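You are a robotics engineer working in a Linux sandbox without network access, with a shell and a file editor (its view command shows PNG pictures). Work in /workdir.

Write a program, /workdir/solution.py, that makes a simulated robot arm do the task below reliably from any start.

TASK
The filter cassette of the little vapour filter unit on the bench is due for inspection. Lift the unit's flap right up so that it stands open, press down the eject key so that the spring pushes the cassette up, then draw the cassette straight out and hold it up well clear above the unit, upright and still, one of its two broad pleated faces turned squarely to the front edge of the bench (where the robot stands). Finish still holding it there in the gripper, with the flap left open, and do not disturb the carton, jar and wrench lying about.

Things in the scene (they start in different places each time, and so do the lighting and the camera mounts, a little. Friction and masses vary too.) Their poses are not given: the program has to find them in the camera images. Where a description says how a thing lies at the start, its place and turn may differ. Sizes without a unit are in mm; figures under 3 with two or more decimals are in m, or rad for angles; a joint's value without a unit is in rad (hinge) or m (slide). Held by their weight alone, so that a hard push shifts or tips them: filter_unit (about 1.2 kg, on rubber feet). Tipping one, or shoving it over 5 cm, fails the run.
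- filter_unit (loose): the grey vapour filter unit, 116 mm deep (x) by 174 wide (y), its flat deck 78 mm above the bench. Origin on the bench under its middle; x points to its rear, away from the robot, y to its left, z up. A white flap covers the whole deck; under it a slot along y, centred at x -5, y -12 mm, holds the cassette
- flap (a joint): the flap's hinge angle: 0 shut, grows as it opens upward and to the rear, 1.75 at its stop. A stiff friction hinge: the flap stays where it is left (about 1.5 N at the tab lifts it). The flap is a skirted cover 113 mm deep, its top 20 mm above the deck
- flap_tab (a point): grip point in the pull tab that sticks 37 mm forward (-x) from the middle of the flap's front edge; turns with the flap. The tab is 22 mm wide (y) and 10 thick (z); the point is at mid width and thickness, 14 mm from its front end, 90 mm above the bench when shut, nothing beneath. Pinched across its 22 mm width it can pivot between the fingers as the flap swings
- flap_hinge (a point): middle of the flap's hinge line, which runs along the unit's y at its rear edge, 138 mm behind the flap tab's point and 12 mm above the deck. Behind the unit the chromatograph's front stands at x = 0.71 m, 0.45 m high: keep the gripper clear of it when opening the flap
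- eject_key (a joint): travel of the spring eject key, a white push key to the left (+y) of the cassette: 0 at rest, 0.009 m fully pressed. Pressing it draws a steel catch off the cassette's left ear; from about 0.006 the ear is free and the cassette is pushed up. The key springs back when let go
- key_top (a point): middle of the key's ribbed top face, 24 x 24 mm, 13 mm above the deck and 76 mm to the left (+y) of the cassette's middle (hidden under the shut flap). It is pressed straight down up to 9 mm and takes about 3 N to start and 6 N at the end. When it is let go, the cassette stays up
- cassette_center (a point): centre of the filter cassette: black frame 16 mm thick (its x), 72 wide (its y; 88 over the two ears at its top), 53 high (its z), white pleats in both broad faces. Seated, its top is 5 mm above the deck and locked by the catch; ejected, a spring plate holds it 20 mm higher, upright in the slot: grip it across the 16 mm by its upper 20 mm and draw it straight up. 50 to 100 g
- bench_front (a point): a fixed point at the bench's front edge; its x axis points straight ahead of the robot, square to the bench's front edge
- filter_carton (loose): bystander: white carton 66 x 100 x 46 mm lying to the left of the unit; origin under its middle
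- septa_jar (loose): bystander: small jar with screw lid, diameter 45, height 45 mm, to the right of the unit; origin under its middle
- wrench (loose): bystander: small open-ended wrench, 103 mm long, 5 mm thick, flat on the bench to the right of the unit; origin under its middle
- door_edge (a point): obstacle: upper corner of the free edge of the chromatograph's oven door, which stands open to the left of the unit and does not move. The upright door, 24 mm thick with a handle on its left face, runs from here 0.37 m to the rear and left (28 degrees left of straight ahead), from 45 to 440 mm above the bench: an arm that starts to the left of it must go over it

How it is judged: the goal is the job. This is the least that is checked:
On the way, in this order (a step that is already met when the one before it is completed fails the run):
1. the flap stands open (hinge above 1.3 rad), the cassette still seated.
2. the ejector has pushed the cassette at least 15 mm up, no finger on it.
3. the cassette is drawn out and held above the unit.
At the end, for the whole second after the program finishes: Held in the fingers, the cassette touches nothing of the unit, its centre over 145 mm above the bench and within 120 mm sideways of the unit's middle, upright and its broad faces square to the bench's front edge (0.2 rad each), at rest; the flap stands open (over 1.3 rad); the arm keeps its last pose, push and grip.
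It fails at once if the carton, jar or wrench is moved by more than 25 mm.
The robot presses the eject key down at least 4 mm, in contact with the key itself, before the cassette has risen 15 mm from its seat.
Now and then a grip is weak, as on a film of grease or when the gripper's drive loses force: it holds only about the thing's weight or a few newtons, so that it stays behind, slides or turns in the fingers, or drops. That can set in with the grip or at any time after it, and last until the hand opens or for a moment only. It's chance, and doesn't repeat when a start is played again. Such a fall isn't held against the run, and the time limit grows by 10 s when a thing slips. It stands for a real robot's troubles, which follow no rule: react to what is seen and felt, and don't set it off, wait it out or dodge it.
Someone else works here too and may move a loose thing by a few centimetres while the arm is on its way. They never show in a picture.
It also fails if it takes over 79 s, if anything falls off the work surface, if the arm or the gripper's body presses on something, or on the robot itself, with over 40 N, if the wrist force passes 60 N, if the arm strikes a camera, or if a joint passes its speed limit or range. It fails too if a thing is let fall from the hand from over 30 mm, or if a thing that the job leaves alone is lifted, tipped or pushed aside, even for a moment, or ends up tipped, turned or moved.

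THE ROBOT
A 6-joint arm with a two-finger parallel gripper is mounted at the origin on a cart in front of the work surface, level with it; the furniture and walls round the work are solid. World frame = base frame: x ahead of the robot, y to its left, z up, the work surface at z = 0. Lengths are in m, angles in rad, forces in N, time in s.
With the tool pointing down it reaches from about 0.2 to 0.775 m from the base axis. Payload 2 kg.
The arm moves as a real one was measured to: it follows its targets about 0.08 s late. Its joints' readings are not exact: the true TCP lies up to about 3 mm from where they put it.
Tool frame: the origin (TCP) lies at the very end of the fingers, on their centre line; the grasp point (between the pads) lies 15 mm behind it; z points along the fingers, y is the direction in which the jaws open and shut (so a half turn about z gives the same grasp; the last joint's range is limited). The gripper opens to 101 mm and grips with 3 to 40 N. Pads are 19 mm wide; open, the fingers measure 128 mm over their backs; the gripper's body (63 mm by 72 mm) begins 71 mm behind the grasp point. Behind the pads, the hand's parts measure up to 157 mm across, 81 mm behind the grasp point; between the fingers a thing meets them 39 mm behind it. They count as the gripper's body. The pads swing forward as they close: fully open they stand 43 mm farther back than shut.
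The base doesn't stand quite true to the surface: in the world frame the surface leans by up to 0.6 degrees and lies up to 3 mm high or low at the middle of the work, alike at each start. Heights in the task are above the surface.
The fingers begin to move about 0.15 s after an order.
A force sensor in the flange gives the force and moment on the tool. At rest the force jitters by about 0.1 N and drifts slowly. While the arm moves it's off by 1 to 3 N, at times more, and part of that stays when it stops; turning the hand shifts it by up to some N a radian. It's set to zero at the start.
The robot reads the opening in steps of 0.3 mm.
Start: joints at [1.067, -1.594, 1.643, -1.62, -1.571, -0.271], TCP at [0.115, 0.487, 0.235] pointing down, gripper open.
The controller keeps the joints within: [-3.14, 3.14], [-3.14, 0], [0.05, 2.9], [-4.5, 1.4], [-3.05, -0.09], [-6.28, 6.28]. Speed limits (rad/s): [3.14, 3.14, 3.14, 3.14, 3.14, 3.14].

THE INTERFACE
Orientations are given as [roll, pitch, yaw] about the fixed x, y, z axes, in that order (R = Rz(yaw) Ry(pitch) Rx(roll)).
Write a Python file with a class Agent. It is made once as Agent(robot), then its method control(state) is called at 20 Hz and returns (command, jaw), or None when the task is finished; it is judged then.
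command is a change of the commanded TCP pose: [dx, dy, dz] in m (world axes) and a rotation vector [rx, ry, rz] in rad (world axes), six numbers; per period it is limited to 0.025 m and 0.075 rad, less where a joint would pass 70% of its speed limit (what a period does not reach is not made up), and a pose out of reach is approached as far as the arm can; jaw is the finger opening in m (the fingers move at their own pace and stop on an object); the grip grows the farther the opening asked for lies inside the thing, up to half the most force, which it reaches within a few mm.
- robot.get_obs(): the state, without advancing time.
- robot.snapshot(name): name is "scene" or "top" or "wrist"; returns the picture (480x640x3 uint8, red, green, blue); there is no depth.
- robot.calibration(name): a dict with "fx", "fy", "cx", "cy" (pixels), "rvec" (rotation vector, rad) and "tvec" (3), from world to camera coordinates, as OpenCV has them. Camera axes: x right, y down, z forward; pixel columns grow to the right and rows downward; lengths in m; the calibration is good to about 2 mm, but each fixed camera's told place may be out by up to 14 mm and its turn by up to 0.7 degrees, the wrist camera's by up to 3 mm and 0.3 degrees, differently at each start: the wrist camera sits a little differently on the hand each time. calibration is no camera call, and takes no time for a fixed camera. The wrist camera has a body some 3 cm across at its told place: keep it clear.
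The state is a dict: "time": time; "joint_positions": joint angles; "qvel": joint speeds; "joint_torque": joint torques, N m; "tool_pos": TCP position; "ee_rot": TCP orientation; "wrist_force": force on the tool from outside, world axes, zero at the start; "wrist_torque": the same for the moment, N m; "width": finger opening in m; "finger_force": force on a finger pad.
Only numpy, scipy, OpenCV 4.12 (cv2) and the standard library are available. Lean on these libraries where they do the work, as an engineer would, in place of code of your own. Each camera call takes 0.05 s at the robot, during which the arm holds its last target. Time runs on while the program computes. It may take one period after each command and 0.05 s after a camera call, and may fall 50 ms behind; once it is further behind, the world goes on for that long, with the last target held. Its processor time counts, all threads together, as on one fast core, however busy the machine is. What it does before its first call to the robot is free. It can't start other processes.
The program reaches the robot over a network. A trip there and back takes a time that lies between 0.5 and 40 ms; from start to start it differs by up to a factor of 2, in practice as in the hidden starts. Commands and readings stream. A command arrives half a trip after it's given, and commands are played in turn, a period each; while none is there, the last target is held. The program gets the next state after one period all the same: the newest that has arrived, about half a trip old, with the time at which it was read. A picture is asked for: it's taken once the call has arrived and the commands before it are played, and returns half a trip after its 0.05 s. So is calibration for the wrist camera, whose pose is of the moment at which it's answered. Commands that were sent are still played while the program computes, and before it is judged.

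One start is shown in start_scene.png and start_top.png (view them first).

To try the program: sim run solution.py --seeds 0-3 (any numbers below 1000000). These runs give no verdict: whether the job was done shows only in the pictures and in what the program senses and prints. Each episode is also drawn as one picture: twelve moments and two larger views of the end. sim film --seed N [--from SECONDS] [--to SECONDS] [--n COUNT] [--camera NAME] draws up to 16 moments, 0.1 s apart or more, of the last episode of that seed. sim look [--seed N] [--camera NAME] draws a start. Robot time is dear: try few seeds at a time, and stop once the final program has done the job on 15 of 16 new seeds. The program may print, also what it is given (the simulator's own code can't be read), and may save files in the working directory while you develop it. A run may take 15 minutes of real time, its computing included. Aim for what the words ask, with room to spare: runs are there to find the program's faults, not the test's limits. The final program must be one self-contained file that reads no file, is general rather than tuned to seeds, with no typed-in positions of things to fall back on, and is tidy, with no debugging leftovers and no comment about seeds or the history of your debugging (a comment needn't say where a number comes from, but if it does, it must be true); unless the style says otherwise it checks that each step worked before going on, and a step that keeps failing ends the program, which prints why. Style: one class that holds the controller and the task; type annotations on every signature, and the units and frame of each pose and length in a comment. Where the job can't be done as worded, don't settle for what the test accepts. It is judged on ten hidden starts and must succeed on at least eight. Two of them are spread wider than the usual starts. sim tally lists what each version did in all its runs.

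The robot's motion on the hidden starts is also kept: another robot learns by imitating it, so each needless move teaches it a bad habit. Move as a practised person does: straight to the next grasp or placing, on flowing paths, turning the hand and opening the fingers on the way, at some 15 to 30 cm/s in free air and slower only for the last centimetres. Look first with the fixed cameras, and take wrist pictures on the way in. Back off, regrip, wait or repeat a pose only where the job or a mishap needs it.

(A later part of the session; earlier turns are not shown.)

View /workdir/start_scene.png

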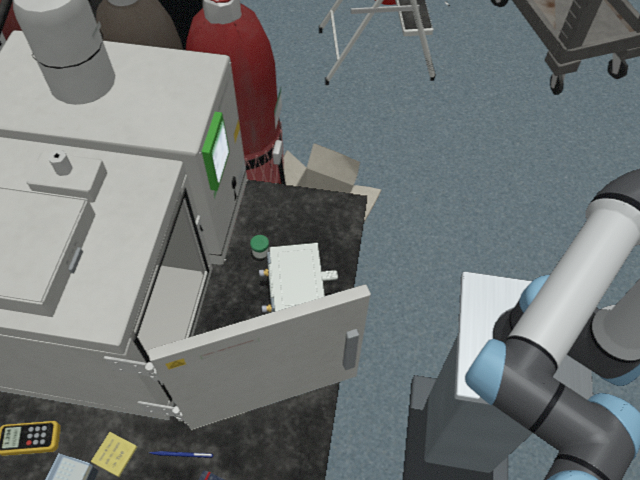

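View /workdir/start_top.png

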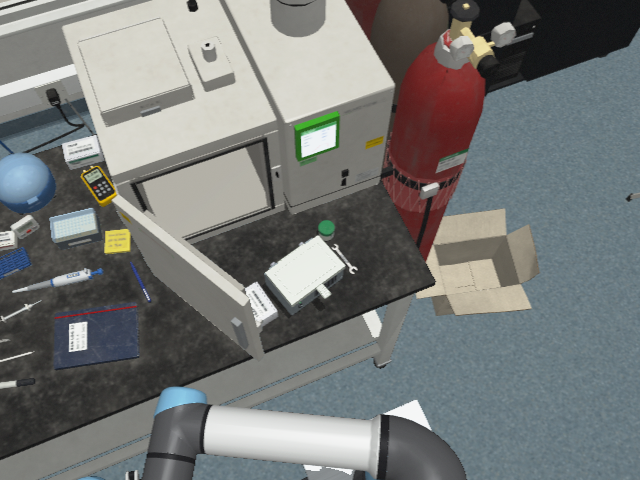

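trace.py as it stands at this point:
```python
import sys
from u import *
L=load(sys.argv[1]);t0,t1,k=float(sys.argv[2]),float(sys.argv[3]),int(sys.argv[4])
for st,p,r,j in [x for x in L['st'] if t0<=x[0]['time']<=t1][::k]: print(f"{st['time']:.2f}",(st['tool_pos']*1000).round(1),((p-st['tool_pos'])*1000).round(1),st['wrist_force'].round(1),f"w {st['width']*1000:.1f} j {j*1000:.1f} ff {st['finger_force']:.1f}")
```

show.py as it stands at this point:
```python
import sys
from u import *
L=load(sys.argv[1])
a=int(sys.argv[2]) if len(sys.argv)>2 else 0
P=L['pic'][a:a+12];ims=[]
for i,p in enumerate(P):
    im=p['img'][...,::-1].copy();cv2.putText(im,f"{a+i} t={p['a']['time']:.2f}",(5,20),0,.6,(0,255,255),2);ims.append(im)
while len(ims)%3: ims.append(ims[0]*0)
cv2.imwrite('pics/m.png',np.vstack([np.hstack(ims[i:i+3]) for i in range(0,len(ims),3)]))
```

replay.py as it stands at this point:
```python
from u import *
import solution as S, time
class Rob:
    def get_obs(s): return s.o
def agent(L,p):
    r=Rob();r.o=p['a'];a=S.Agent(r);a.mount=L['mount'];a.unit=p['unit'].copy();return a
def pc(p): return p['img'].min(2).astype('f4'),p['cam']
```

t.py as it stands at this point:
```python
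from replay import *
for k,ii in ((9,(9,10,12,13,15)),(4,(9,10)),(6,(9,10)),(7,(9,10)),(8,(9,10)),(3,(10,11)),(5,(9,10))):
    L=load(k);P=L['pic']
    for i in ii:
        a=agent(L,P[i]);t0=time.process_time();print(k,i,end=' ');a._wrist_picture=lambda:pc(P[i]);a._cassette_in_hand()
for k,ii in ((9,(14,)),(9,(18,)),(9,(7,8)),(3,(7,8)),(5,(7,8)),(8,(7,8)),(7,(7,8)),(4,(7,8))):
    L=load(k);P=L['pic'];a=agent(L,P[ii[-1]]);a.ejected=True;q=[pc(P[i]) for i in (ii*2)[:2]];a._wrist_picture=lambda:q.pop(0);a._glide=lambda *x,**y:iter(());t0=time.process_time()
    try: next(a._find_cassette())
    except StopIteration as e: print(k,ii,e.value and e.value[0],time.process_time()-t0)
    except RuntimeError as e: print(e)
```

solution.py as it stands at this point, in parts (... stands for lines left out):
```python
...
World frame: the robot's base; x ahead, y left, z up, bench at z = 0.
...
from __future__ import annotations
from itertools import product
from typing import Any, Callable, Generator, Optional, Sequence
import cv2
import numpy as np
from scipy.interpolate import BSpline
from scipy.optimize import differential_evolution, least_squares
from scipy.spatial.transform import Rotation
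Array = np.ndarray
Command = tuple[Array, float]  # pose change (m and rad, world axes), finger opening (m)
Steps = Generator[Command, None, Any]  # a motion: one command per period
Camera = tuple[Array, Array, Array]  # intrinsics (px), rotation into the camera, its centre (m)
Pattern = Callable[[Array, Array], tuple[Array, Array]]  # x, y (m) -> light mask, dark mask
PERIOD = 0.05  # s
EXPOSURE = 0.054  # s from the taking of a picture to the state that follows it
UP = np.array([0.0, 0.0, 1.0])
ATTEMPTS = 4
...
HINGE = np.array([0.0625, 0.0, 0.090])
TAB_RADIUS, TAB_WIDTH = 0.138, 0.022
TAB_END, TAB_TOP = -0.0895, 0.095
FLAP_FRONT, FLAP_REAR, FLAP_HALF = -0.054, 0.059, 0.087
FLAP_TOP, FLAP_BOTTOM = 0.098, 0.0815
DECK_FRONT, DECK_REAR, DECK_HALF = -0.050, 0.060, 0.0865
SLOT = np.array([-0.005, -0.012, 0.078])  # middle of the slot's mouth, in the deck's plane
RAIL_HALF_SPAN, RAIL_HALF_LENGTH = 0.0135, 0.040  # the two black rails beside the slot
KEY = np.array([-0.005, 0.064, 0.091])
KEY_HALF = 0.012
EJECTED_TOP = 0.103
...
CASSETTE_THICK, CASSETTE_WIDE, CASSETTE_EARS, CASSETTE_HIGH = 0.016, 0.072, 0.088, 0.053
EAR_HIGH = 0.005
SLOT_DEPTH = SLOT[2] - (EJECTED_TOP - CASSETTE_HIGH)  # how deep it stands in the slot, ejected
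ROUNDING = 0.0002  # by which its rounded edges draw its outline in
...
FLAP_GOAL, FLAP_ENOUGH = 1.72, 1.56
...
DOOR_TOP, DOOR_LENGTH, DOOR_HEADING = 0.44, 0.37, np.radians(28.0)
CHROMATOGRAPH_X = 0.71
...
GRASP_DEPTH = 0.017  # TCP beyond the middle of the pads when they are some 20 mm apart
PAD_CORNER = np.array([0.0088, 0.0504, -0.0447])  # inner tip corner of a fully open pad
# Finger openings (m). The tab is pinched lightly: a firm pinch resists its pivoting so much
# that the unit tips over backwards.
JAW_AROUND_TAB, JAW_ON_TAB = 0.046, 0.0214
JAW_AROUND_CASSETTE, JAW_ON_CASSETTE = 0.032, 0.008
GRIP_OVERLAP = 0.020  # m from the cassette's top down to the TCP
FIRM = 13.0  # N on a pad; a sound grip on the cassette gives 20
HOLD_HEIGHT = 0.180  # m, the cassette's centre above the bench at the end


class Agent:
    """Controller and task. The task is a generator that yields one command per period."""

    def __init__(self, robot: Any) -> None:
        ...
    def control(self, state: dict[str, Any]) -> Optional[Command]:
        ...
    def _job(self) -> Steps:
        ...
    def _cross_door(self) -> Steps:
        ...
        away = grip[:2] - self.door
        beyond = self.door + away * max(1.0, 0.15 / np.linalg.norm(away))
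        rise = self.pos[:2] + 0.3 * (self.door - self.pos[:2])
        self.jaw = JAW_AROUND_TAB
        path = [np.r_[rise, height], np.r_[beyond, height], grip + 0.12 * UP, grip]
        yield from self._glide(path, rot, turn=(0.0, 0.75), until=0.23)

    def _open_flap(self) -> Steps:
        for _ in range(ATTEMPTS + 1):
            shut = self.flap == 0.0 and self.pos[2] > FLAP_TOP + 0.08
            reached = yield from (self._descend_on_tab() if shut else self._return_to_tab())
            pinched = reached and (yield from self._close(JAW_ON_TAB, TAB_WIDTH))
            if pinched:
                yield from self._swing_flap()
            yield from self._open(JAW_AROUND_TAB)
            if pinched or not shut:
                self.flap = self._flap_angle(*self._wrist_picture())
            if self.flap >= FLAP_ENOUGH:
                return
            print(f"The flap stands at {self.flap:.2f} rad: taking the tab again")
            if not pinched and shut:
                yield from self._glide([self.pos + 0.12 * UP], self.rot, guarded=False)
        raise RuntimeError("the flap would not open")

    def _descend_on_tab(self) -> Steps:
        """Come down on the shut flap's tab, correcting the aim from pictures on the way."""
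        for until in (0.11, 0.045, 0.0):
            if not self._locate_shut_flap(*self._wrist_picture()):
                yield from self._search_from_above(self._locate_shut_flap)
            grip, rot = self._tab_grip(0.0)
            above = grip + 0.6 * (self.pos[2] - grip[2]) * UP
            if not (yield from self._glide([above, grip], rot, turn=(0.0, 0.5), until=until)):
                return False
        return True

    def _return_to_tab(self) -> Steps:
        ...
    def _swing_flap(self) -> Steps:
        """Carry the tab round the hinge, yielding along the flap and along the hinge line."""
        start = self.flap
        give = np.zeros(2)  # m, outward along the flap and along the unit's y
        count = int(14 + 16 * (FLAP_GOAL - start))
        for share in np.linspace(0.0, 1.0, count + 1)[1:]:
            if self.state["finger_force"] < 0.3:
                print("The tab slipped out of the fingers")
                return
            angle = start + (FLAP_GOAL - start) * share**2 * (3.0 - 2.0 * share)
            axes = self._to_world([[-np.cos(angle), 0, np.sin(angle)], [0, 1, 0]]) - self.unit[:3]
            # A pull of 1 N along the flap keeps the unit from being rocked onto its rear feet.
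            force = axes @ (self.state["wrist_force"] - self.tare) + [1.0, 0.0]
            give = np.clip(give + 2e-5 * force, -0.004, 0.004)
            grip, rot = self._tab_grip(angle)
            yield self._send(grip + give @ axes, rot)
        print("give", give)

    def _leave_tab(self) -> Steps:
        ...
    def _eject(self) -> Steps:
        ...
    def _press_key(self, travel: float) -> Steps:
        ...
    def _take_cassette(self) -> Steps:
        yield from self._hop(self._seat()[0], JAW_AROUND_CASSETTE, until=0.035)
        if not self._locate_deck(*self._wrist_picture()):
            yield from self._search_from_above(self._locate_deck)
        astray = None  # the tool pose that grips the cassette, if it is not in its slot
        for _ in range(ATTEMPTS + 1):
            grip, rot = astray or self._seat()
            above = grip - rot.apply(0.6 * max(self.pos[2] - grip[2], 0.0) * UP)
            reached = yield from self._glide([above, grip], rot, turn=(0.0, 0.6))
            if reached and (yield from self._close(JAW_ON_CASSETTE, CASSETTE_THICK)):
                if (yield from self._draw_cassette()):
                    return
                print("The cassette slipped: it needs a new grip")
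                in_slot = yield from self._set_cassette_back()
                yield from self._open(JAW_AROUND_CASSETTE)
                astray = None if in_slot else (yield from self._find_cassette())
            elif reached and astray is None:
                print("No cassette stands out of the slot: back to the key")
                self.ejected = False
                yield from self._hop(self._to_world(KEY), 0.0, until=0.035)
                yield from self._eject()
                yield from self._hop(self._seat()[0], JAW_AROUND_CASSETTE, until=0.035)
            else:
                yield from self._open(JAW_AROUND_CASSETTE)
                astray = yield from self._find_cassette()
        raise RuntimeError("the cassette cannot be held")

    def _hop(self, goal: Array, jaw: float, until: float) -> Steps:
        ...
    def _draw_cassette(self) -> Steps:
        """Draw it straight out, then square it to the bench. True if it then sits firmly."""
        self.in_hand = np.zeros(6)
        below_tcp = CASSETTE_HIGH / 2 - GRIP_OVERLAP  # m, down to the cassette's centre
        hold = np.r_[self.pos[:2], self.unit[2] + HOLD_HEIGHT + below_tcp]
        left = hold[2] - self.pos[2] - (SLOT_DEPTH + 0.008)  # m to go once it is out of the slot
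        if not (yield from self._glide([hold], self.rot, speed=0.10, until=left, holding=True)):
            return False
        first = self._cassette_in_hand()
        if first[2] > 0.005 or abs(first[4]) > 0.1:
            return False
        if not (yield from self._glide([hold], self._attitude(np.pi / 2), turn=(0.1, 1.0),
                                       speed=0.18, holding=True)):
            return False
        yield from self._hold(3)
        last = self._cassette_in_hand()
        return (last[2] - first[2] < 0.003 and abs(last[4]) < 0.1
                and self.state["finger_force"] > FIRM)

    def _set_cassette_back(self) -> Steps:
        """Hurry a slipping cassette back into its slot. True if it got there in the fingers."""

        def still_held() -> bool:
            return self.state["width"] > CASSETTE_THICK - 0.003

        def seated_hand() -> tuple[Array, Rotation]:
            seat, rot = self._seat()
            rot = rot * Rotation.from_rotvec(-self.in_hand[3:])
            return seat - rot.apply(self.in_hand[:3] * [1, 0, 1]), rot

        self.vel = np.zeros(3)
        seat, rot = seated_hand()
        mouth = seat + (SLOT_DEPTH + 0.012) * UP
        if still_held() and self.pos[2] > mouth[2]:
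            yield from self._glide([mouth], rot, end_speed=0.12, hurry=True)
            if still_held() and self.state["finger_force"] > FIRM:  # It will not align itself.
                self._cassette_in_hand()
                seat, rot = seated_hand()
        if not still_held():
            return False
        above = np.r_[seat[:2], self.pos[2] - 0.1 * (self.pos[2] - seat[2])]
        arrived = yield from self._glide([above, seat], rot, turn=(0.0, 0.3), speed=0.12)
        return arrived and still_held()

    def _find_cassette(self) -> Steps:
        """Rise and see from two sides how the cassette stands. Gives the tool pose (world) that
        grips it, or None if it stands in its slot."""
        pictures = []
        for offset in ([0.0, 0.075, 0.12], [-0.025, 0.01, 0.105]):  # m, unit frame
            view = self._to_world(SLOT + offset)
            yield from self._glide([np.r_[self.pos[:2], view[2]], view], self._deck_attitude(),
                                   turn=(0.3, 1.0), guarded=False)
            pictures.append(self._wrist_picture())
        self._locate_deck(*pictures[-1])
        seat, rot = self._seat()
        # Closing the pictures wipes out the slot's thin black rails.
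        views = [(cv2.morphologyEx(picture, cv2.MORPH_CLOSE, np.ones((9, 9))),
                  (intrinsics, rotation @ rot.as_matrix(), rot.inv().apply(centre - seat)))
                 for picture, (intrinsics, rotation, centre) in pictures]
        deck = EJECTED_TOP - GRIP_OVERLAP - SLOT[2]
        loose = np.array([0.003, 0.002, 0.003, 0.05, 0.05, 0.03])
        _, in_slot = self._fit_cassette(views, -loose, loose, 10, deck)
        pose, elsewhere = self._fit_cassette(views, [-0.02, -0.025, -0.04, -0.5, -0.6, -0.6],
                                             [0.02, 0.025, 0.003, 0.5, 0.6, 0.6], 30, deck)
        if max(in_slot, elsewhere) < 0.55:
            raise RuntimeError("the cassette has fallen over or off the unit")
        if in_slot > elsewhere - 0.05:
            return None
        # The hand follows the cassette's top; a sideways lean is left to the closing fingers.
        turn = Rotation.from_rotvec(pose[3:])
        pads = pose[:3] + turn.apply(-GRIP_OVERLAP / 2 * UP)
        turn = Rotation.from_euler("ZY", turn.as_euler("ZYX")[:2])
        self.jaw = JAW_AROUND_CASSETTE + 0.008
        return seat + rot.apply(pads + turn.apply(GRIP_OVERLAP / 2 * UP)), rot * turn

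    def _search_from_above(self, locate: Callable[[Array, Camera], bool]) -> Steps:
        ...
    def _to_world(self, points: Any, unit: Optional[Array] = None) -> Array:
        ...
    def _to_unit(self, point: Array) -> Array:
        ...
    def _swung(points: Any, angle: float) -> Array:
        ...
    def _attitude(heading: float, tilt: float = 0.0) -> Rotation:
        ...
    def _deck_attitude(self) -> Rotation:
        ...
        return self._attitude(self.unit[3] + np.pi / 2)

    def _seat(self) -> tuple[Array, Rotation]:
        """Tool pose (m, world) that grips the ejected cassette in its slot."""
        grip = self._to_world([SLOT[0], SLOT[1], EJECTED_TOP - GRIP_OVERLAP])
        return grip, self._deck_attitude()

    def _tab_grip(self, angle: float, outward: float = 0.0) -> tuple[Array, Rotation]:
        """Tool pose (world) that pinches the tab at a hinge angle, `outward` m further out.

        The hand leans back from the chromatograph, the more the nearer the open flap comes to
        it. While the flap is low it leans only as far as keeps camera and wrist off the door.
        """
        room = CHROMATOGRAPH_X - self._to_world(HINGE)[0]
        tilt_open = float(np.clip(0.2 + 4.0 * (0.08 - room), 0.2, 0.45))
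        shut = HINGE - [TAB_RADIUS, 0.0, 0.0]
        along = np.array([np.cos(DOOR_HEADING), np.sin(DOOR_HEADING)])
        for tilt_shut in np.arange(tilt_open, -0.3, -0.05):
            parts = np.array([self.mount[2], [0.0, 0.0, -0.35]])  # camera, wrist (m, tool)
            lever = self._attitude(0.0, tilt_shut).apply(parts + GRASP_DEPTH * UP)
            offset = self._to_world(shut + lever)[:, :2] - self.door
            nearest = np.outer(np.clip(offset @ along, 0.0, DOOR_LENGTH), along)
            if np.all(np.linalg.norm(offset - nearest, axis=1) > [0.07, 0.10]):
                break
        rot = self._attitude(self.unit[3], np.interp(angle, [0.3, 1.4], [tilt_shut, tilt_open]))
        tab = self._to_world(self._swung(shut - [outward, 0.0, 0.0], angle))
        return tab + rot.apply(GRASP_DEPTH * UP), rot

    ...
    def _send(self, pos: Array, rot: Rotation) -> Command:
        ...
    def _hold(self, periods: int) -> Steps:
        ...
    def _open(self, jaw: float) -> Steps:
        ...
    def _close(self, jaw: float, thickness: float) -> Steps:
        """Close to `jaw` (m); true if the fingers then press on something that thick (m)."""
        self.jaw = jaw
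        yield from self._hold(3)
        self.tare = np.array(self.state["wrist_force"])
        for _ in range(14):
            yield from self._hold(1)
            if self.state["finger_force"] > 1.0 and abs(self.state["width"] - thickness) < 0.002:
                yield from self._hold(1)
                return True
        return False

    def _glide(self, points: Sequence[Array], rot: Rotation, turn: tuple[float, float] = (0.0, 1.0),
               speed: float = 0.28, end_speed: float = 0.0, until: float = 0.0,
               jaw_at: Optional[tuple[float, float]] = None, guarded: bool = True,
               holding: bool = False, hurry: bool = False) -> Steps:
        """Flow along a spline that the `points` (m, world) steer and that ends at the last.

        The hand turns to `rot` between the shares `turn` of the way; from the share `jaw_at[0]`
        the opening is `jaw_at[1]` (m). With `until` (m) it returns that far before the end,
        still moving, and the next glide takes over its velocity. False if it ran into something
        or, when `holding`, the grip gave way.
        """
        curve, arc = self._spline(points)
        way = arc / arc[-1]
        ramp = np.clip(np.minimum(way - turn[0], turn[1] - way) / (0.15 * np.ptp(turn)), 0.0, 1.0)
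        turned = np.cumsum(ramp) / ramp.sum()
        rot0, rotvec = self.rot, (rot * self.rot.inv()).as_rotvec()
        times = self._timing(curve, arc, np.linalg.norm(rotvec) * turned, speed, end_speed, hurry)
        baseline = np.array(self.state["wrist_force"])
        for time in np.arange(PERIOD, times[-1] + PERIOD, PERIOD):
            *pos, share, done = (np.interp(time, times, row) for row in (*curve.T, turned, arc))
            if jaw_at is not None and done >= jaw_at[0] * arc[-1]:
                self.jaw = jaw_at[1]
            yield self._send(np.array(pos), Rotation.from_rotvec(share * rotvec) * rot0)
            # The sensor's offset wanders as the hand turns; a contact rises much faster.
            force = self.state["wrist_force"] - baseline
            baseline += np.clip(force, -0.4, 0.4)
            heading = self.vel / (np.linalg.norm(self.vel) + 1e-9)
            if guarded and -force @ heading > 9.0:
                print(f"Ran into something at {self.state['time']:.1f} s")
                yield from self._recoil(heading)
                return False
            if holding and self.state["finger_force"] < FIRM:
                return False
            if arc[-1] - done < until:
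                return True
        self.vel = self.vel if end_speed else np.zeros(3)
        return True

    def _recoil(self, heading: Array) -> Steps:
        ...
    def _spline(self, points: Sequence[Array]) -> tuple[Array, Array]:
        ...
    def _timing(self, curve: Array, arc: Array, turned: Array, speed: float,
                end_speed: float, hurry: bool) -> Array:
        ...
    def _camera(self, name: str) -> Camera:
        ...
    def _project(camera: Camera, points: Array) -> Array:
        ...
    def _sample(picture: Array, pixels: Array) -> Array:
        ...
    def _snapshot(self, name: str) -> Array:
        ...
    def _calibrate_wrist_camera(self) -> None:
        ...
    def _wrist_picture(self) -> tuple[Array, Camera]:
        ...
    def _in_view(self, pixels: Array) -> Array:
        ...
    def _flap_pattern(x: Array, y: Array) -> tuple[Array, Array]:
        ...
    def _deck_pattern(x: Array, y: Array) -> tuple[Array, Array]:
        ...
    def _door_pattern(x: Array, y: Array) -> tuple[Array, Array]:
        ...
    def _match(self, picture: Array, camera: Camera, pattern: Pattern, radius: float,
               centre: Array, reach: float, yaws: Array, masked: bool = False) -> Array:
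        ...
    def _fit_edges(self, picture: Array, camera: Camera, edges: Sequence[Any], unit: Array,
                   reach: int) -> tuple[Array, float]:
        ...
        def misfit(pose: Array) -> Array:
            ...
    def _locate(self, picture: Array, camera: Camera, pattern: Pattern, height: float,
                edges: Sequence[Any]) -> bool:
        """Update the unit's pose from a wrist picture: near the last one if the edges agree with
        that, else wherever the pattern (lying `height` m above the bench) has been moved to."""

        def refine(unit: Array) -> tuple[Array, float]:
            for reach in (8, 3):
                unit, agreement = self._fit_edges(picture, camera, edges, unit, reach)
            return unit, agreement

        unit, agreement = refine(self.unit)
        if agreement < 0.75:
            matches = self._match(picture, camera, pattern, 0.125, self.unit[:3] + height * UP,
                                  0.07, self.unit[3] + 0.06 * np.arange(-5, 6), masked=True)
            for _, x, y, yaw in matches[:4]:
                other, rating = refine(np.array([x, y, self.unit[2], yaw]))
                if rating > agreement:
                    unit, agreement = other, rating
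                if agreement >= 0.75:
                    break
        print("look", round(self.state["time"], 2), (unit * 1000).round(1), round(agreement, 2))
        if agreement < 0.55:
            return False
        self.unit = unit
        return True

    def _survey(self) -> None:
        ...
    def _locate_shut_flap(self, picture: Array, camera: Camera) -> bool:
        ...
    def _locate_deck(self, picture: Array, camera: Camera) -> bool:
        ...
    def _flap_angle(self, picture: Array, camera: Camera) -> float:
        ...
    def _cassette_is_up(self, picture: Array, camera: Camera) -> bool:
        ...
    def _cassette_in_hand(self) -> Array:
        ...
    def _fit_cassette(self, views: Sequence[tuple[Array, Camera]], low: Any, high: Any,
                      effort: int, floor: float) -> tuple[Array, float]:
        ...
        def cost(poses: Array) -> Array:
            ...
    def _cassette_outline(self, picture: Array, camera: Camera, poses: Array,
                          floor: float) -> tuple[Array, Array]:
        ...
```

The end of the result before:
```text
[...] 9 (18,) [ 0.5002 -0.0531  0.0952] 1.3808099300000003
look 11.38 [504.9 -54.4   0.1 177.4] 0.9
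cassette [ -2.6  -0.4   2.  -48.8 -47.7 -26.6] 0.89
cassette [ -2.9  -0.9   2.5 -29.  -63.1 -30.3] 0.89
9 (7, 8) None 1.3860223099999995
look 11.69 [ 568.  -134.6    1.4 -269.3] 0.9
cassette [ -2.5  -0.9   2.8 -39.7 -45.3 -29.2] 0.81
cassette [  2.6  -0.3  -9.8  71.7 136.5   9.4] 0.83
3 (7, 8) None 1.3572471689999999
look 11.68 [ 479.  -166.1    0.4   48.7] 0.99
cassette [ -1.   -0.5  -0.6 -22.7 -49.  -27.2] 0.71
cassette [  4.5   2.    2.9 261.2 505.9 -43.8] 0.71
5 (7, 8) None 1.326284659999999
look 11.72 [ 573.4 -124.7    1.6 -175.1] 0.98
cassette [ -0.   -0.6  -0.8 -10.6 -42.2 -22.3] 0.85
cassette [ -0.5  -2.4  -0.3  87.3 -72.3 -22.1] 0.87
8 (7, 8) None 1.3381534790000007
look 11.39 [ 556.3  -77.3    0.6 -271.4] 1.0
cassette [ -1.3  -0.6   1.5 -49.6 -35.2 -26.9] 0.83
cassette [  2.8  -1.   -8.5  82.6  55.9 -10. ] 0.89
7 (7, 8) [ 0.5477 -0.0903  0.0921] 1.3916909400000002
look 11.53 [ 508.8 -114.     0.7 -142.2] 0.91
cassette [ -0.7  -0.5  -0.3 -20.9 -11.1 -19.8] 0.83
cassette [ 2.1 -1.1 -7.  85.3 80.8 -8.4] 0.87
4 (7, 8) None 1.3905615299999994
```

```bash
cd /workdir; python3 - <<'E'
s=open('solution.py').read()
def rep(a,b):
    global s
    assert s.count(a)==1,(s.count(a),a);s=s.replace(a,b)
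a=s.index("    def _open_flap(");b=s.index("    def _descend_on_tab(")
s=s[:a]+'''    def _open_flap(self) -> Steps:
        from_above = True
        for _ in range(ATTEMPTS + 1):
            reached = yield from (self._descend_on_tab() if from_above else self._return_to_tab())
            pinched = reached and (yield from self._close(JAW_ON_TAB, TAB_WIDTH))
            if pinched:
                yield from self._swing_flap()
            yield from self._open(JAW_AROUND_TAB)
            if pinched or not from_above:
                self.flap = self._flap_angle(*self._wrist_picture())
            if self.flap >= FLAP_ENOUGH:
                return
            print(f"The flap stands at {self.flap:.2f} rad: taking the tab again")
            from_above = not pinched and self.flap < 0.05
            if from_above:
                yield from self._glide([self.pos + 0.15 * UP], self.rot, guarded=False)
        raise RuntimeError("the flap would not open")

'''+s[b:]
rep('''            if self.state["finger_force"] > 1.0 and abs(self.state["width"] - thickness) < 0.002:
                yield from self._hold(1)
                return True
        return False
''','''            if self.state["finger_force"] > 1.0 and abs(self.state["width"] - thickness) < 0.002:
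                yield from self._hold(1)
                return True
        return jaw + 0.004 < self.state["width"] < thickness + 0.002  # there, but feebly held
''')
rep("elif reached and astray is None:",'elif astray is None and self.state["width"] < CASSETTE_THICK - 0.003:')
open('solution.py','w').write(s)
E
cat > fault.py <<'E'

_Logged = Agent
class Agent(_Logged):
    """Development only: injects the mishaps listed in FAULTS, each once and in turn."""
    todo = None; active = None; looks = 0
    def _wrist_picture(s):
        s.looks += 1
        for f in FAULTS:
            if f[0]=='shift' and f[1]==s.looks: s.unit = s.unit + f[2]; print('** shift', f)
        return super()._wrist_picture()
    def control(s, st):
        if s.todo is None: s.todo = [f for f in FAULTS if f[0]!='shift']
        o = super().control(st)
        if o is None: return o
        if s.active is None and s.todo and st['finger_force'] > 1:
            kind, z, jaw, n = s.todo[0]
            if s.jaw == (JAW_ON_TAB if kind=='tab' else JAW_ON_CASSETTE) and s.pos[2] > z and s.vel[2] > 0:
                s.active = [jaw, n]; print('** fault', s.todo.pop(0), round(st['time'],2))
        if s.active:
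            s.active[1] -= 1
            if s.active[1] < 0 or s.jaw > 0.03: s.active = None
            else: return o[0], s.active[0]
        return o
E
mk(){ (cat solution.py wrap.py; echo "FAULTS=$2"; cat fault.py) > $1; }
mk f1.py "[('shift',2,[.025,-.02,0,.1]),('tab',.10,.027,99),('tab',.19,.027,99),('cas',.086,.0185,7),('cas',.12,.0158,99)]"
mk f2.py "[('shift',3,[-.02,.02,0,.0]),('shift',5,[.02,.025,0,-.08]),('cas',.165,.0185,7)]"
sim run f1.py --seeds 9; sim run f2.py --seeds 10
```

```text
seed 9: ran (22.32 s)
  peaks (forces smoothed over 0.04 s; joint_speed as a share of its limit): {'wrist_N': 7.71, 'joint_speed': 0.5}
  printed:
    log 10
    top [ 0.594 -0.116  0.     0.16 ] [0.394 0.164] 107.65404510498047
    mount [-0.2 -1.   0.6] [ 0.   0.1 -0.  -0.1]
    look 3.77 [ 579.8 -120.    -3.2  173.2] 1.0
    ** shift ('shift', 2, [0.025, -0.02, 0, 0.1])
    look 4.29 [ 580.4 -120.1   -0.5  175.2] 1.0
    look 4.6 [ 580.5 -120.1    0.3  176.9] 1.0
    ** fault ('tab', 0.1, 0.027, 99) 6.06
    The tab slipped out of the fingers
    flap 0.22 [18.8  8.1]
    The flap stands at 0.22 rad: taking the tab again
    ** fault ('tab', 0.19, 0.027, 99) 8.42
    The tab slipped out of the fingers
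    flap 1.06 [23.8 14.9]
    The flap stands at 1.06 rad: taking the tab again
    give [0.0002 0.0012]
    flap 1.68 [25.6 11.5]
    look 12.88 [ 580.5 -120.3    0.1  181.9] 0.91
    key 1.9308607190086509 True
    ear 102.07324 114.21875 199.0
    look 14.97 [ 580.5 -120.9    0.   176.5] 0.87
    ** fault ('cas', 0.086, 0.0185, 7) 15.98
    The cassette slipped: it needs a new grip
    ** fault ('cas', 0.12, 0.0158, 99) 17.68
    cassette [-1.3  0.  -3.3  0.   9.2  0. ] 0.8
    The cassette slipped: it needs a new grip
    cassette [-0.3  0.  -3.4  0.  13.9  0. ] 0.81
    cassette [-0.3  0.  -3.2  0.   8.3  0. ] 0.84
    Done at 21.0 s
seed 9 drawn, picture: /workdir/pics/film_15_9.png
1 run
seed 10: stopped at 13.57 s: the force at the wrist passed 60 N (13.57 s)
  peaks (forces smoothed over 0.04 s; joint_speed as a share of its limit): {'wrist_N': 64.81, 'joint_speed': 0.46}
  printed:
    log 11
    top [ 0.506 -0.008  0.    -0.24 ] [0.37 0.16] 67.78781127929688
    mount [ 1.5  2.2 -1.4] [-0.  -0.4  0.   0.4]
    look 3.23 [ 511.8  -16.2   -0.1 -228.4] 1.0
    look 3.73 [ 512.   -15.6    0.3 -225.2] 1.0
    ** shift ('shift', 3, [-0.02, 0.02, 0, 0.0])
    look 4.04 [ 502.   -12.9    0.  -223.7] 0.67
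    give [0.0032 0.0014]
    flap 1.76 [22.6 12.8]
    ** shift ('shift', 5, [0.02, 0.025, 0, -0.08])
    look 9.06 [ 511.7  -14.3    0.7 -231.1] 0.91
    key -0.17790461696647053 True
    ear 50.84375 66.36719 178.15234
    look 11.28 [ 512.3  -13.     0.3 -231.5] 0.9
    cassette [ 0.1  0.  -1.   0.   9.1  0. ] 0.85
    ** fault ('cas', 0.165, 0.0185, 7) 12.99
    The cassette slipped: it needs a new grip
    Ran into something at 13.5 s
seed 10 drawn, picture: /workdir/pics/film_16_10.png
1 run
```

```bash
cd /workdir; python3 trace.py 11 12.85 14 1; sim film --seed 10 --from 12.4 --to 13.57 --n 12 --camera wrist; python3 trace.py 10 15.8 19 2; python3 show.py 10 4
```

View /workdir/pics/part_2_10.png

View /workdir/pics/m.png

```text
12.89 [504.5 -23.5 137.4] [ 0.2 -0.  19.7] [ 4.6 -0.3 -0.8] w 15.3 j 8.0 ff 20.2
12.94 [504.7 -23.5 145.4] [-0.   0.  17.3] [ 4.3 -1.1 -0.6] w 15.3 j 8.0 ff 20.2
12.99 [504.8 -23.5 152.5] [-0.1  0.  14.9] [ 4.1 -0.7 -0.6] w 15.3 j 8.0 ff 20.2
13.04 [504.8 -23.5 158.7] [-0.1  0.  12.8] [ 2.5 -0.6 -1.5] w 15.3 j 8.0 ff 20.2
13.09 [504.8 -23.5 164.1] [-0.1  0.  11. ] [ 3.  -0.2 -0.5] w 15.3 j 8.0 ff 20.2
13.14 [504.8 -23.5 168.6] [-0.1  0.   9.4] [ 3.1  0.2 -1.5] w 15.3 j 8.0 ff 20.2
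13.19 [504.8 -23.5 172.6] [-0.1  0.   3. ] [ 3.  -0.1  0.1] w 18.2 j 8.0 ff 0.0
13.24 [504.8 -23.5 175.8] [-0.1  0.1 -7.8] [ 3.7 -0.4  1.1] w 18.5 j 8.0 ff 0.0
13.29 [505.1 -23.6 176.4] [ -0.4   0.2 -20.7] [ 3.2 -0.3  1.5] w 18.5 j 8.0 ff 0.0
13.34 [505.3 -23.6 172.3] [ -0.6   0.2 -30.6] [ 3.6 -0.4  2.3] w 18.5 j 8.0 ff 0.0
13.39 [505.4 -23.6 163.3] [ -0.7   0.3 -33.4] [ 2.9 -0.3  3. ] w 18.5 j 8.0 ff 0.0
13.44 [505.3 -23.6 151. ] [ -0.6   0.2 -28.7] [ 2.5 -1.   1.2] w 18.5 j 8.0 ff 0.0
13.49 [504.9 -23.4 138.3] [ -0.2   0.1 -16. ] [ 3.8 -0.5 -0.5] w 18.5 j 8.0 ff 0.0
13.54 [504.8 -23.5 128.8] [-0. -0.  5.] [-5.1  1.  89.9] w 15.9 j 8.0 ff 46.1
picture: /workdir/pics/part_2_10.png
15.83 [ 577.7 -133.6   83. ] [ 0. -0.  0.] [-4.6  0.4  0.2] w 21.6 j 8.0 ff 0.0
15.93 [ 577.7 -133.6   83.1] [-0.   0.   0.8] [-5.2  0.5  1.6] w 15.3 j 8.0 ff 19.8
16.03 [ 577.6 -133.5   83.5] [ 0.1 -0.   7.4] [-5.1 -0.3 -1.4] w 15.3 j 8.0 ff 19.6
16.13 [ 577.5 -133.5   88.1] [ 0.2 -0.1 12.8] [-4.9  0.7 -2.2] w 15.3 j 8.0 ff 19.6
16.23 [ 577.7 -133.6   97.2] [-0.   0.   0.1] [-4.7  0.1 -0.2] w 18.5 j 8.0 ff 0.0
16.33 [ 578.1 -133.7   99. ] [-0.4  0.2 -7.9] [-4.8 -0.   0.5] w 18.5 j 8.0 ff 0.0
16.43 [ 577.8 -133.6   93.2] [-0.1  0.  -6.8] [-5.2  0.7 -0.4] w 18.5 j 8.0 ff 0.0
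16.53 [ 577.7 -133.6   87.9] [ 0.  -0.  -4.8] [-4.6  0.   1.9] w 15.1 j 8.0 ff 20.0
16.63 [ 577.8 -133.6   84.4] [-0.1  0.  -1.3] [-5.   0.1  1.5] w 15.1 j 32.0 ff 20.3
16.73 [ 577.8 -133.6   83.2] [-0.1  0.  -0.2] [-5.2  0.   1.8] w 15.1 j 32.0 ff 20.2
16.83 [ 577.8 -133.6   83.1] [-0.   0.  -0.1] [-4.9 -0.1  0.2] w 19.3 j 32.0 ff 0.0
16.93 [ 577.7 -133.6   83. ] [ 0. -0.  0.] [-4.7 -0.3  0.2] w 31.2 j 8.0 ff 0.0
17.03 [ 577.7 -133.6   83. ] [-0. -0.  0.] [-4.7  0.1  0. ] w 32.1 j 8.0 ff 0.0
17.13 [ 577.7 -133.6   83. ] [-0. -0.  0.] [-4.8 -0.3  0.3] w 28.1 j 8.0 ff 0.0
17.23 [ 577.7 -133.6   83. ] [-0. -0.  0.] [-4.9 -0.3  0.8] w 15.6 j 8.0 ff 11.2
17.33 [ 577.8 -133.6   83.1] [-0.  -0.   3.4] [-5.   0.2  1.3] w 15.3 j 8.0 ff 19.9
17.43 [ 577.5 -133.5   85. ] [ 0.2 -0.1 10.9] [-5.1 -0.5 -1.4] w 15.3 j 8.0 ff 19.6
17.53 [ 577.5 -133.5   92.4] [ 0.2 -0.1 13.4] [-4.7 -0.7 -1.7] w 15.3 j 8.0 ff 19.6
17.63 [ 577.7 -133.5  102.4] [ 0.  -0.  13.5] [-4.5 -0.2 -1.5] w 15.3 j 8.0 ff 19.6
17.73 [ 577.7 -133.6  112.4] [ 0.  -0.  14.3] [-4.7  0.  -0.9] w 15.3 j 8.0 ff 19.6
17.90 [ 577.5 -133.5  123.6] [ 0.2 -0.1 19.3] [-5.5 -0.  -2.9] w 15.6 j 8.0 ff 13.2
18.00 [ 577.6 -133.5  136.8] [ 0.2 -0.6 -3.8] [-4.  -0.3  0.5] w 15.9 j 8.0 ff 2.9
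18.10 [ 578.5 -134.1  137.3] [ -0.5  -0.7 -17.6] [-5.7  0.2  1. ] w 15.9 j 8.0 ff 2.9
18.20 [ 577.8 -134.6  123.2] [  0.1  -0.2 -14. ] [-5.5 -0.1 -1.3] w 15.9 j 8.0 ff 2.9
18.30 [ 578.  -134.9  112.9] [ -0.    0.1 -13.9] [-4.7  0.7 -0.1] w 15.9 j 8.0 ff 2.9
18.40 [ 577.9 -134.8  102.1] [  0.1  -0.  -10.8] [-4.9 -0.3 -0.7] w 15.9 j 8.0 ff 2.9
18.50 [ 577.8 -134.8   93.7] [ 0.1 -0.  -8. ] [-5.1  0.2 -0.8] w 15.9 j 8.0 ff 2.9
18.60 [ 577.8 -134.8   87.4] [ 0.1 -0.  -5.9] [-4.6  0.4 -0.9] w 15.9 j 8.0 ff 2.9
18.70 [ 577.9 -134.8   82.8] [ 0.1 -0.  -3.1] [-4.7  0.9  1.4] w 15.9 j 8.0 ff 3.1
18.80 [ 577.9 -134.8   80.2] [-0.  -0.1 -0.5] [-4.9  0.8  1.9] w 15.9 j 32.0 ff 2.9
18.90 [ 578.  -134.8   79.8] [-0.  -0.1 -0.1] [-5.3  1.   2.1] w 15.9 j 32.0 ff 2.9
19.00 [ 577.9 -134.8   79.7] [-0.1  0.3  0.8] [-4.8  0.2  0.4] w 26.1 j 32.0 ff 0.0
```

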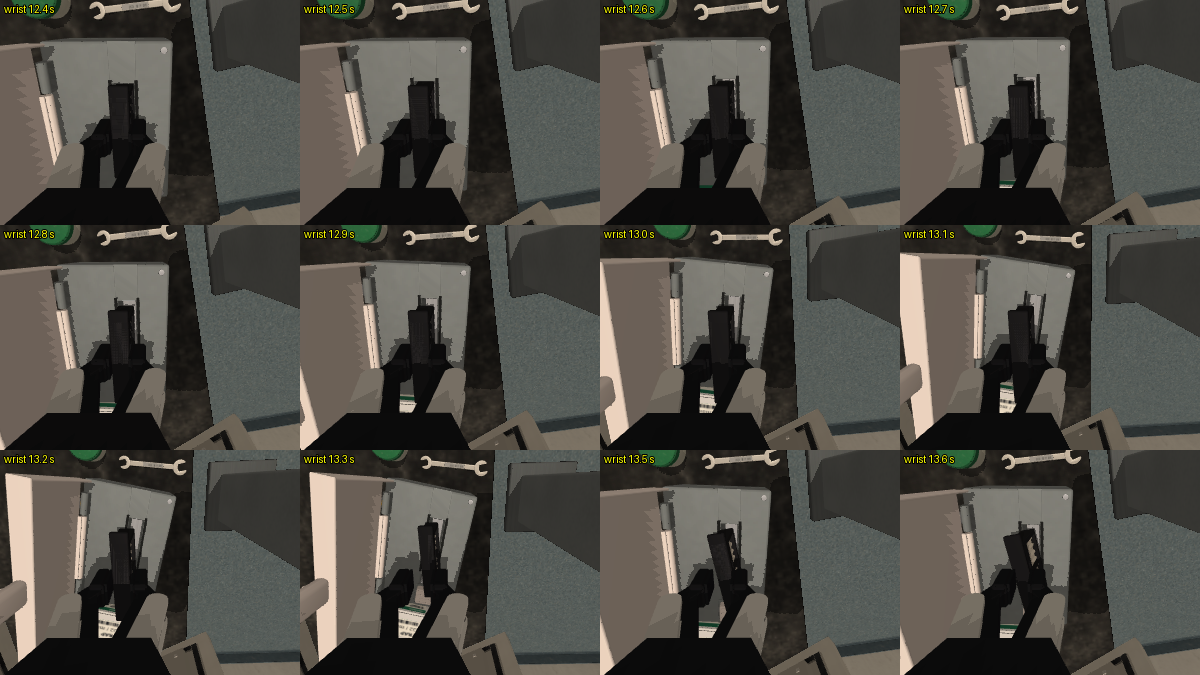

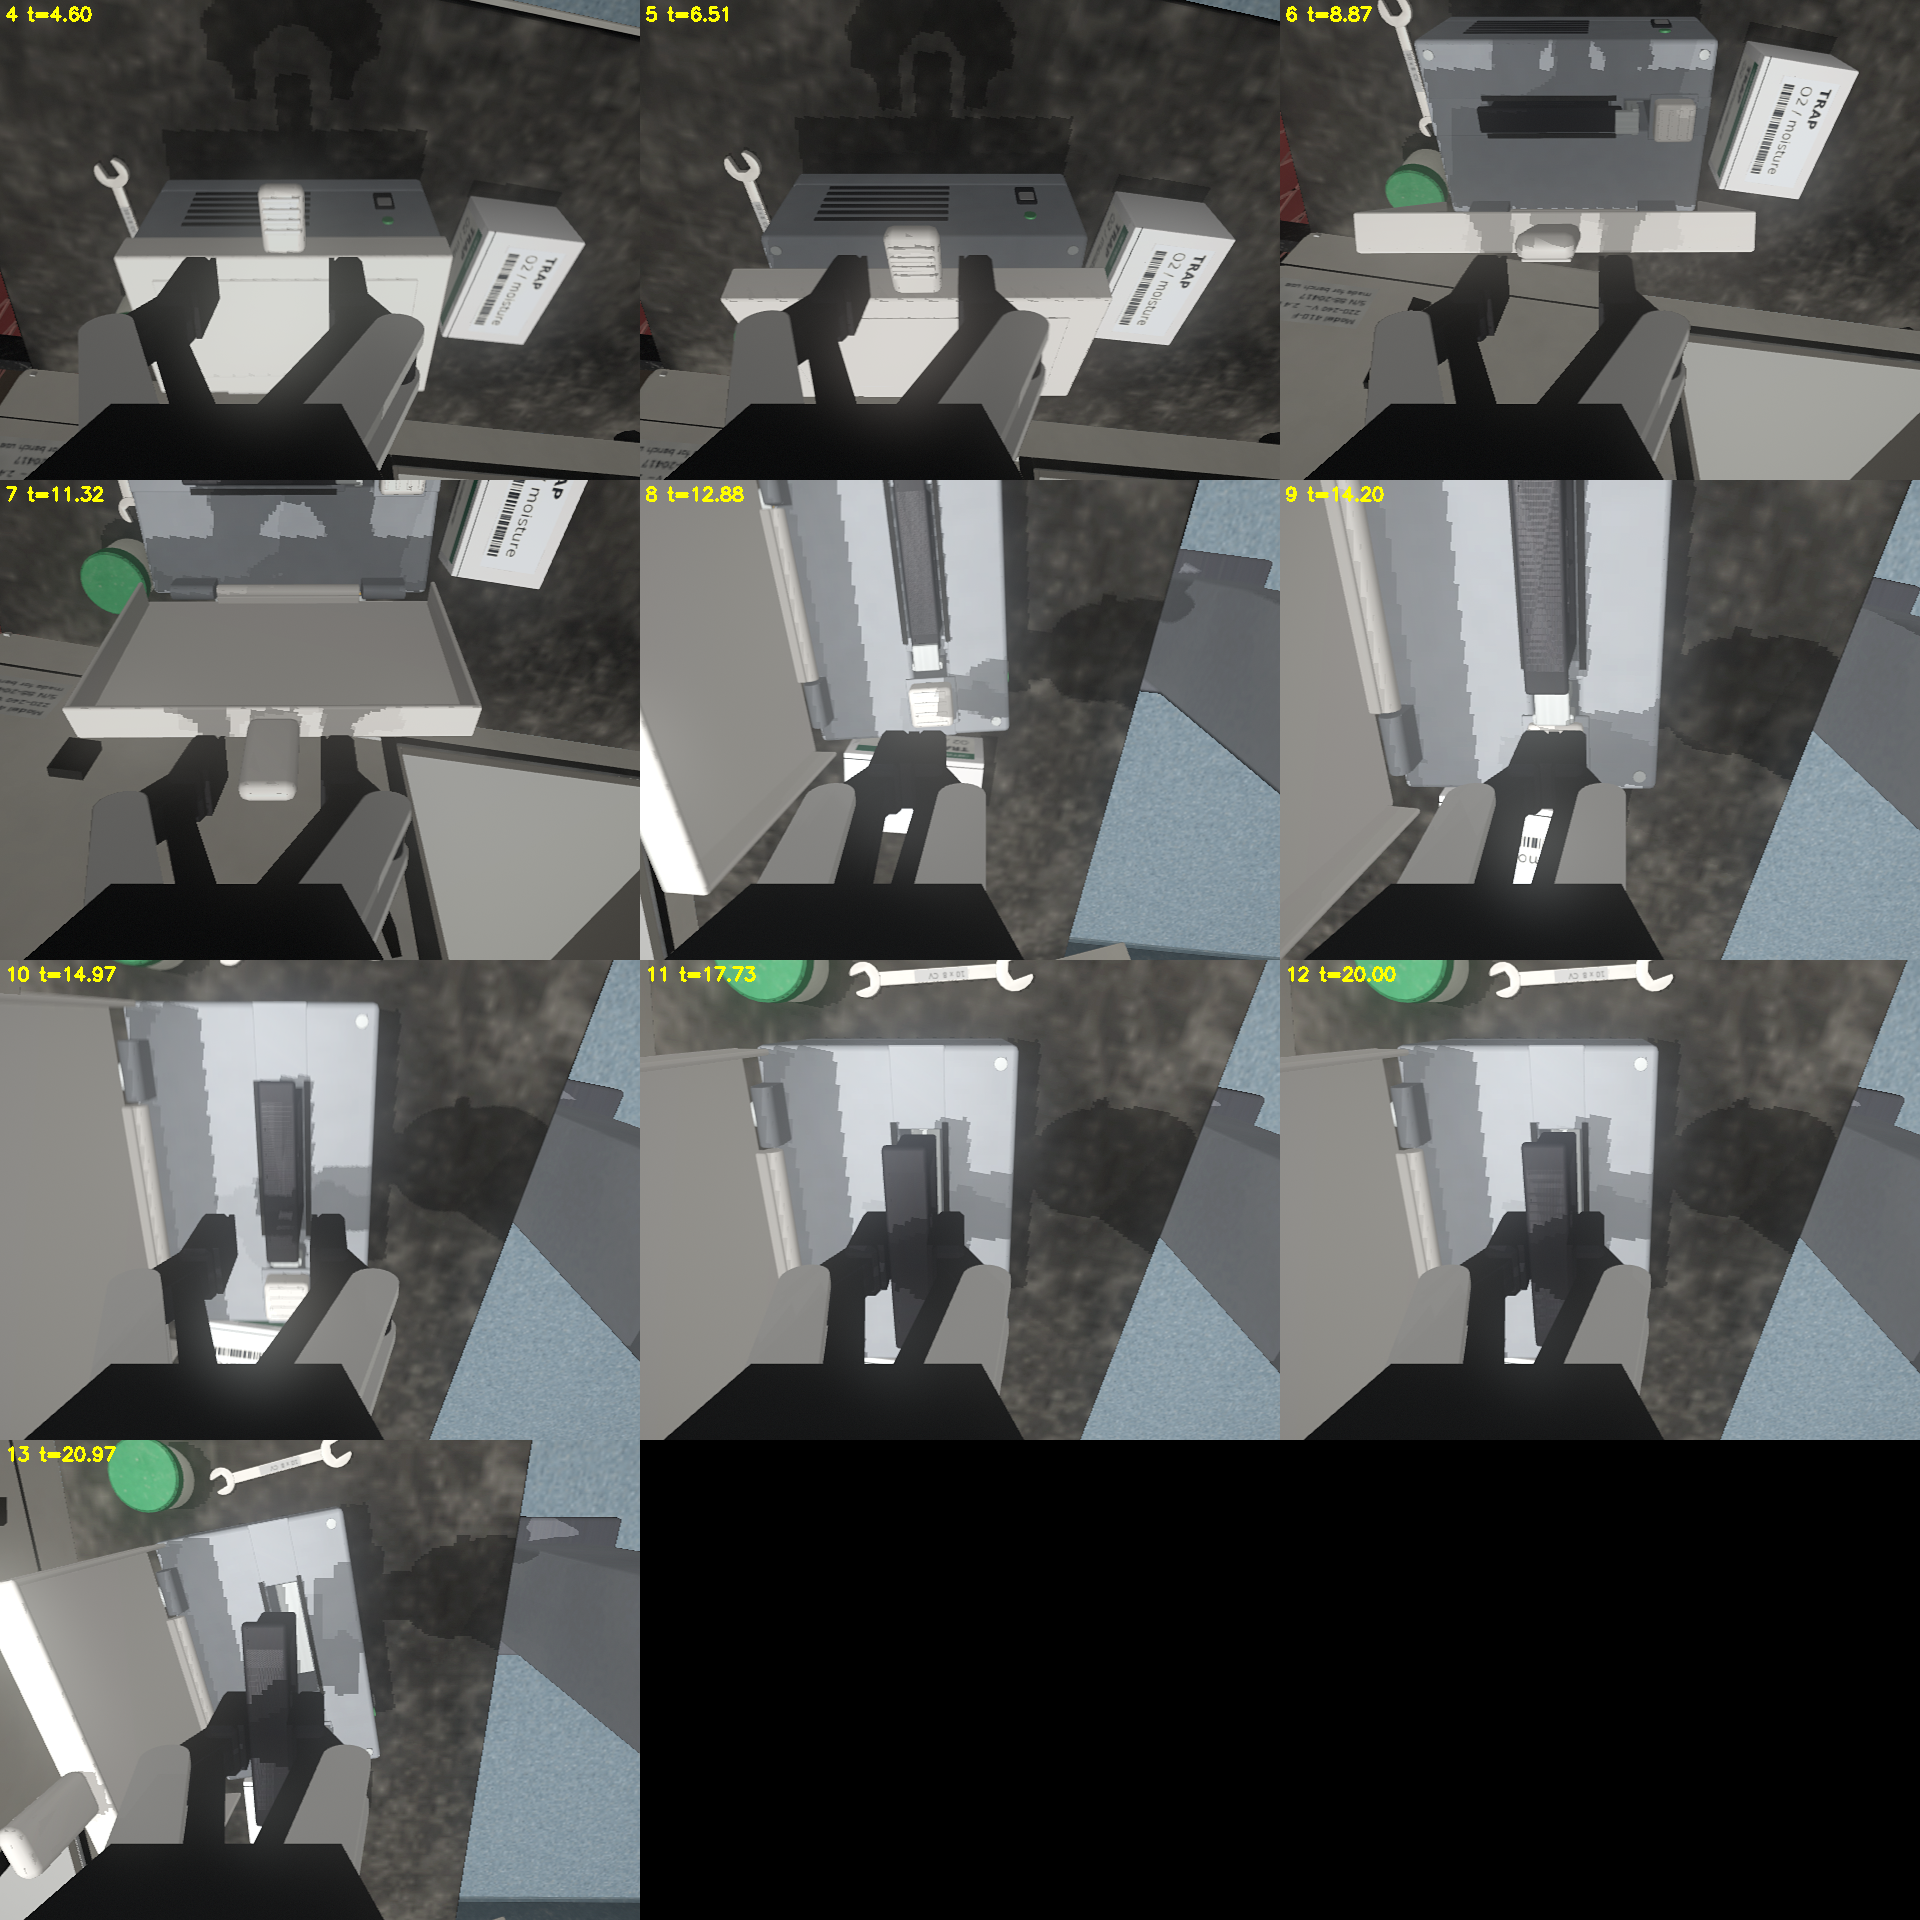

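```bash
cd /workdir; python3 - <<'E'
s=open('solution.py').read()
def rep(a,b):
    global s
    assert s.count(a)==1,(s.count(a),a);s=s.replace(a,b)
a=s.index("    def _set_cassette_back(");b=s.index("    def _find_cassette(")
s=s[:a]+'''    def _set_cassette_back(self) -> Steps:
        """Hurry a slipping cassette back into its slot. True if it got there in the fingers."""
        # Down to here (m, world) the fingers cannot hit a cassette that has dropped on the deck.
        safe = self.unit[2] + SLOT[2] + CASSETTE_HIGH + 0.012
        self.vel = np.zeros(3)
        for _ in range(ATTEMPTS):
            if not (yield from self._still_held()):
                return False
            seat, rot = self._seated_hand()
            if self.pos[2] > safe + 0.002:
                if not (yield from self._glide([np.r_[seat[:2], safe]], rot, end_speed=0.12,
                                               hurry=True, least_grip=TOUCH)):
                    continue
            if self.state["finger_force"] > FIRM:  # Held firmly again, it will not align itself.
                self._cassette_in_hand()
                seat, rot = self._seated_hand()
            above = np.r_[seat[:2], seat[2] + 0.9 * (self.pos[2] - seat[2])]
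            if (yield from self._glide([above, seat], rot, turn=(0.0, 0.3), speed=0.12,
                                       least_grip=TOUCH)):
                return True
            if self.state["finger_force"] > TOUCH:  # It has met the slot's rim: lift it off.
                yield from self._glide([np.r_[self.pos[:2], seat[2] + SLOT_DEPTH + 0.015]], rot)
        return False

    def _still_held(self) -> Steps:
        """Whether the cassette is between the pads; if they feel nothing, see if they shut."""
        for _ in range(10):
            if self.state["finger_force"] > TOUCH or self.state["width"] < CASSETTE_THICK - 0.003:
                break
            yield from self._hold(1)
        return self.state["width"] > CASSETTE_THICK - 0.003

'''+s[b:]
rep('''    def _tab_grip(''','''    def _seated_hand(self) -> tuple[Array, Rotation]:
        """Tool pose (m, world) that stands the cassette in its slot, the way it is now held."""
        seat, rot = self._seat()
        rot = rot * Rotation.from_rotvec(-self.in_hand[3:])
        return seat - rot.apply([self.in_hand[0], 0.0, max(self.in_hand[2], 0.0)]), rot

    def _tab_grip(''')
rep("holding: bool = False, hurry","least_grip: float = 0.0, hurry")
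rep("or, when `holding`, the grip gave way.","or the force on a pad fell below `least_grip` (N).")
rep('if holding and self.state["finger_force"] < FIRM:','if self.state["finger_force"] < least_grip:')
s=s.replace("holding=True","least_grip=FIRM")
rep("FIRM = 13.0  # N on a pad; a sound grip on the cassette gives 20","TOUCH, FIRM = 0.2, 13.0  # N on a pad; a sound grip on the cassette gives 20")
rep('self.state["finger_force"] < 0.3','self.state["finger_force"] < TOUCH')
rep("first[2] > 0.005","first[2] > 0.003")
rep('''            for _, x, y, yaw in matches[:4]:
                other, rating = refine(np.array([x, y, self.unit[2], yaw]))
                if rating > agreement:
                    unit, agreement = other, rating
                if agreement >= 0.75:
                    break
''','''            # Seen from close by, the flap's white front skirt draws the match forward.
            for (_, x, y, yaw), back in product(matches[:4], (0.0, 0.009)):
                guess = [x + back * np.cos(yaw), y + back * np.sin(yaw), self.unit[2], yaw]
                other, rating = refine(np.array(guess))
                if rating > max(agreement, 0.7):
                    unit, agreement = other, rating
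                if agreement > 0.85:
                    break
''')
rep("if agreement < 0.75:\n            matches","if agreement < 0.8:\n            matches")
open('solution.py','w').write(s)
E
cat > t.py <<'E'
from replay import *
import io,contextlib,collections
rng=np.random.default_rng(0);st=collections.defaultdict(list)
for k in range(2,11):
    L=load(k);P=L['pic'];o=2 if k==10 else 0
    for i,kind in ((2,'f1'),(3,'f2'),(4,'f3'),(6+o,'d1'),(8+o,'d2')):
        p=P[i];a=agent(L,p);a.ejected=kind=='d2';f=a._locate_shut_flap if kind[0]=='f' else a._locate_deck
        with contextlib.redirect_stdout(io.StringIO()):
            ok=f(*pc(p));U=a.unit.copy();assert ok
            for n in range(10):
                th=rng.uniform(0,6.28);r=rng.uniform(.008,.045);a.unit=U+[r*np.cos(th),r*np.sin(th),0,rng.uniform(-.2,.2)*(n%2)]
                t=time.process_time();ok=f(*pc(p));e=np.linalg.norm((a.unit-U)[:3])
                st[kind].append((ok and e<.003,not ok,ok and e>=.003,time.process_time()-t,e if ok else 0))
for k,v in st.items(): v=np.array(v);print(k,'right/lost/wrong',v[:,:3].sum(0),'time',v[:,3].mean().round(3),np.sort(v[:,4])[-4:])
E
python3 t.py
```

```text
f1 right/lost/wrong [90.  0.  0.] time 0.036 [0.0004 0.0004 0.0004 0.0004]
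f2 right/lost/wrong [90.  0.  0.] time 0.038 [0.0006 0.0006 0.0006 0.0007]
f3 right/lost/wrong [51. 32.  7.] time 0.056 [0.0127 0.0127 0.013  0.0167]
d1 right/lost/wrong [89.  0.  1.] time 0.036 [0.0006 0.0006 0.001  0.0059]
d2 right/lost/wrong [84.  0.  6.] time 0.032 [ 0.0301  0.0367  0.7382 73.8058]
```

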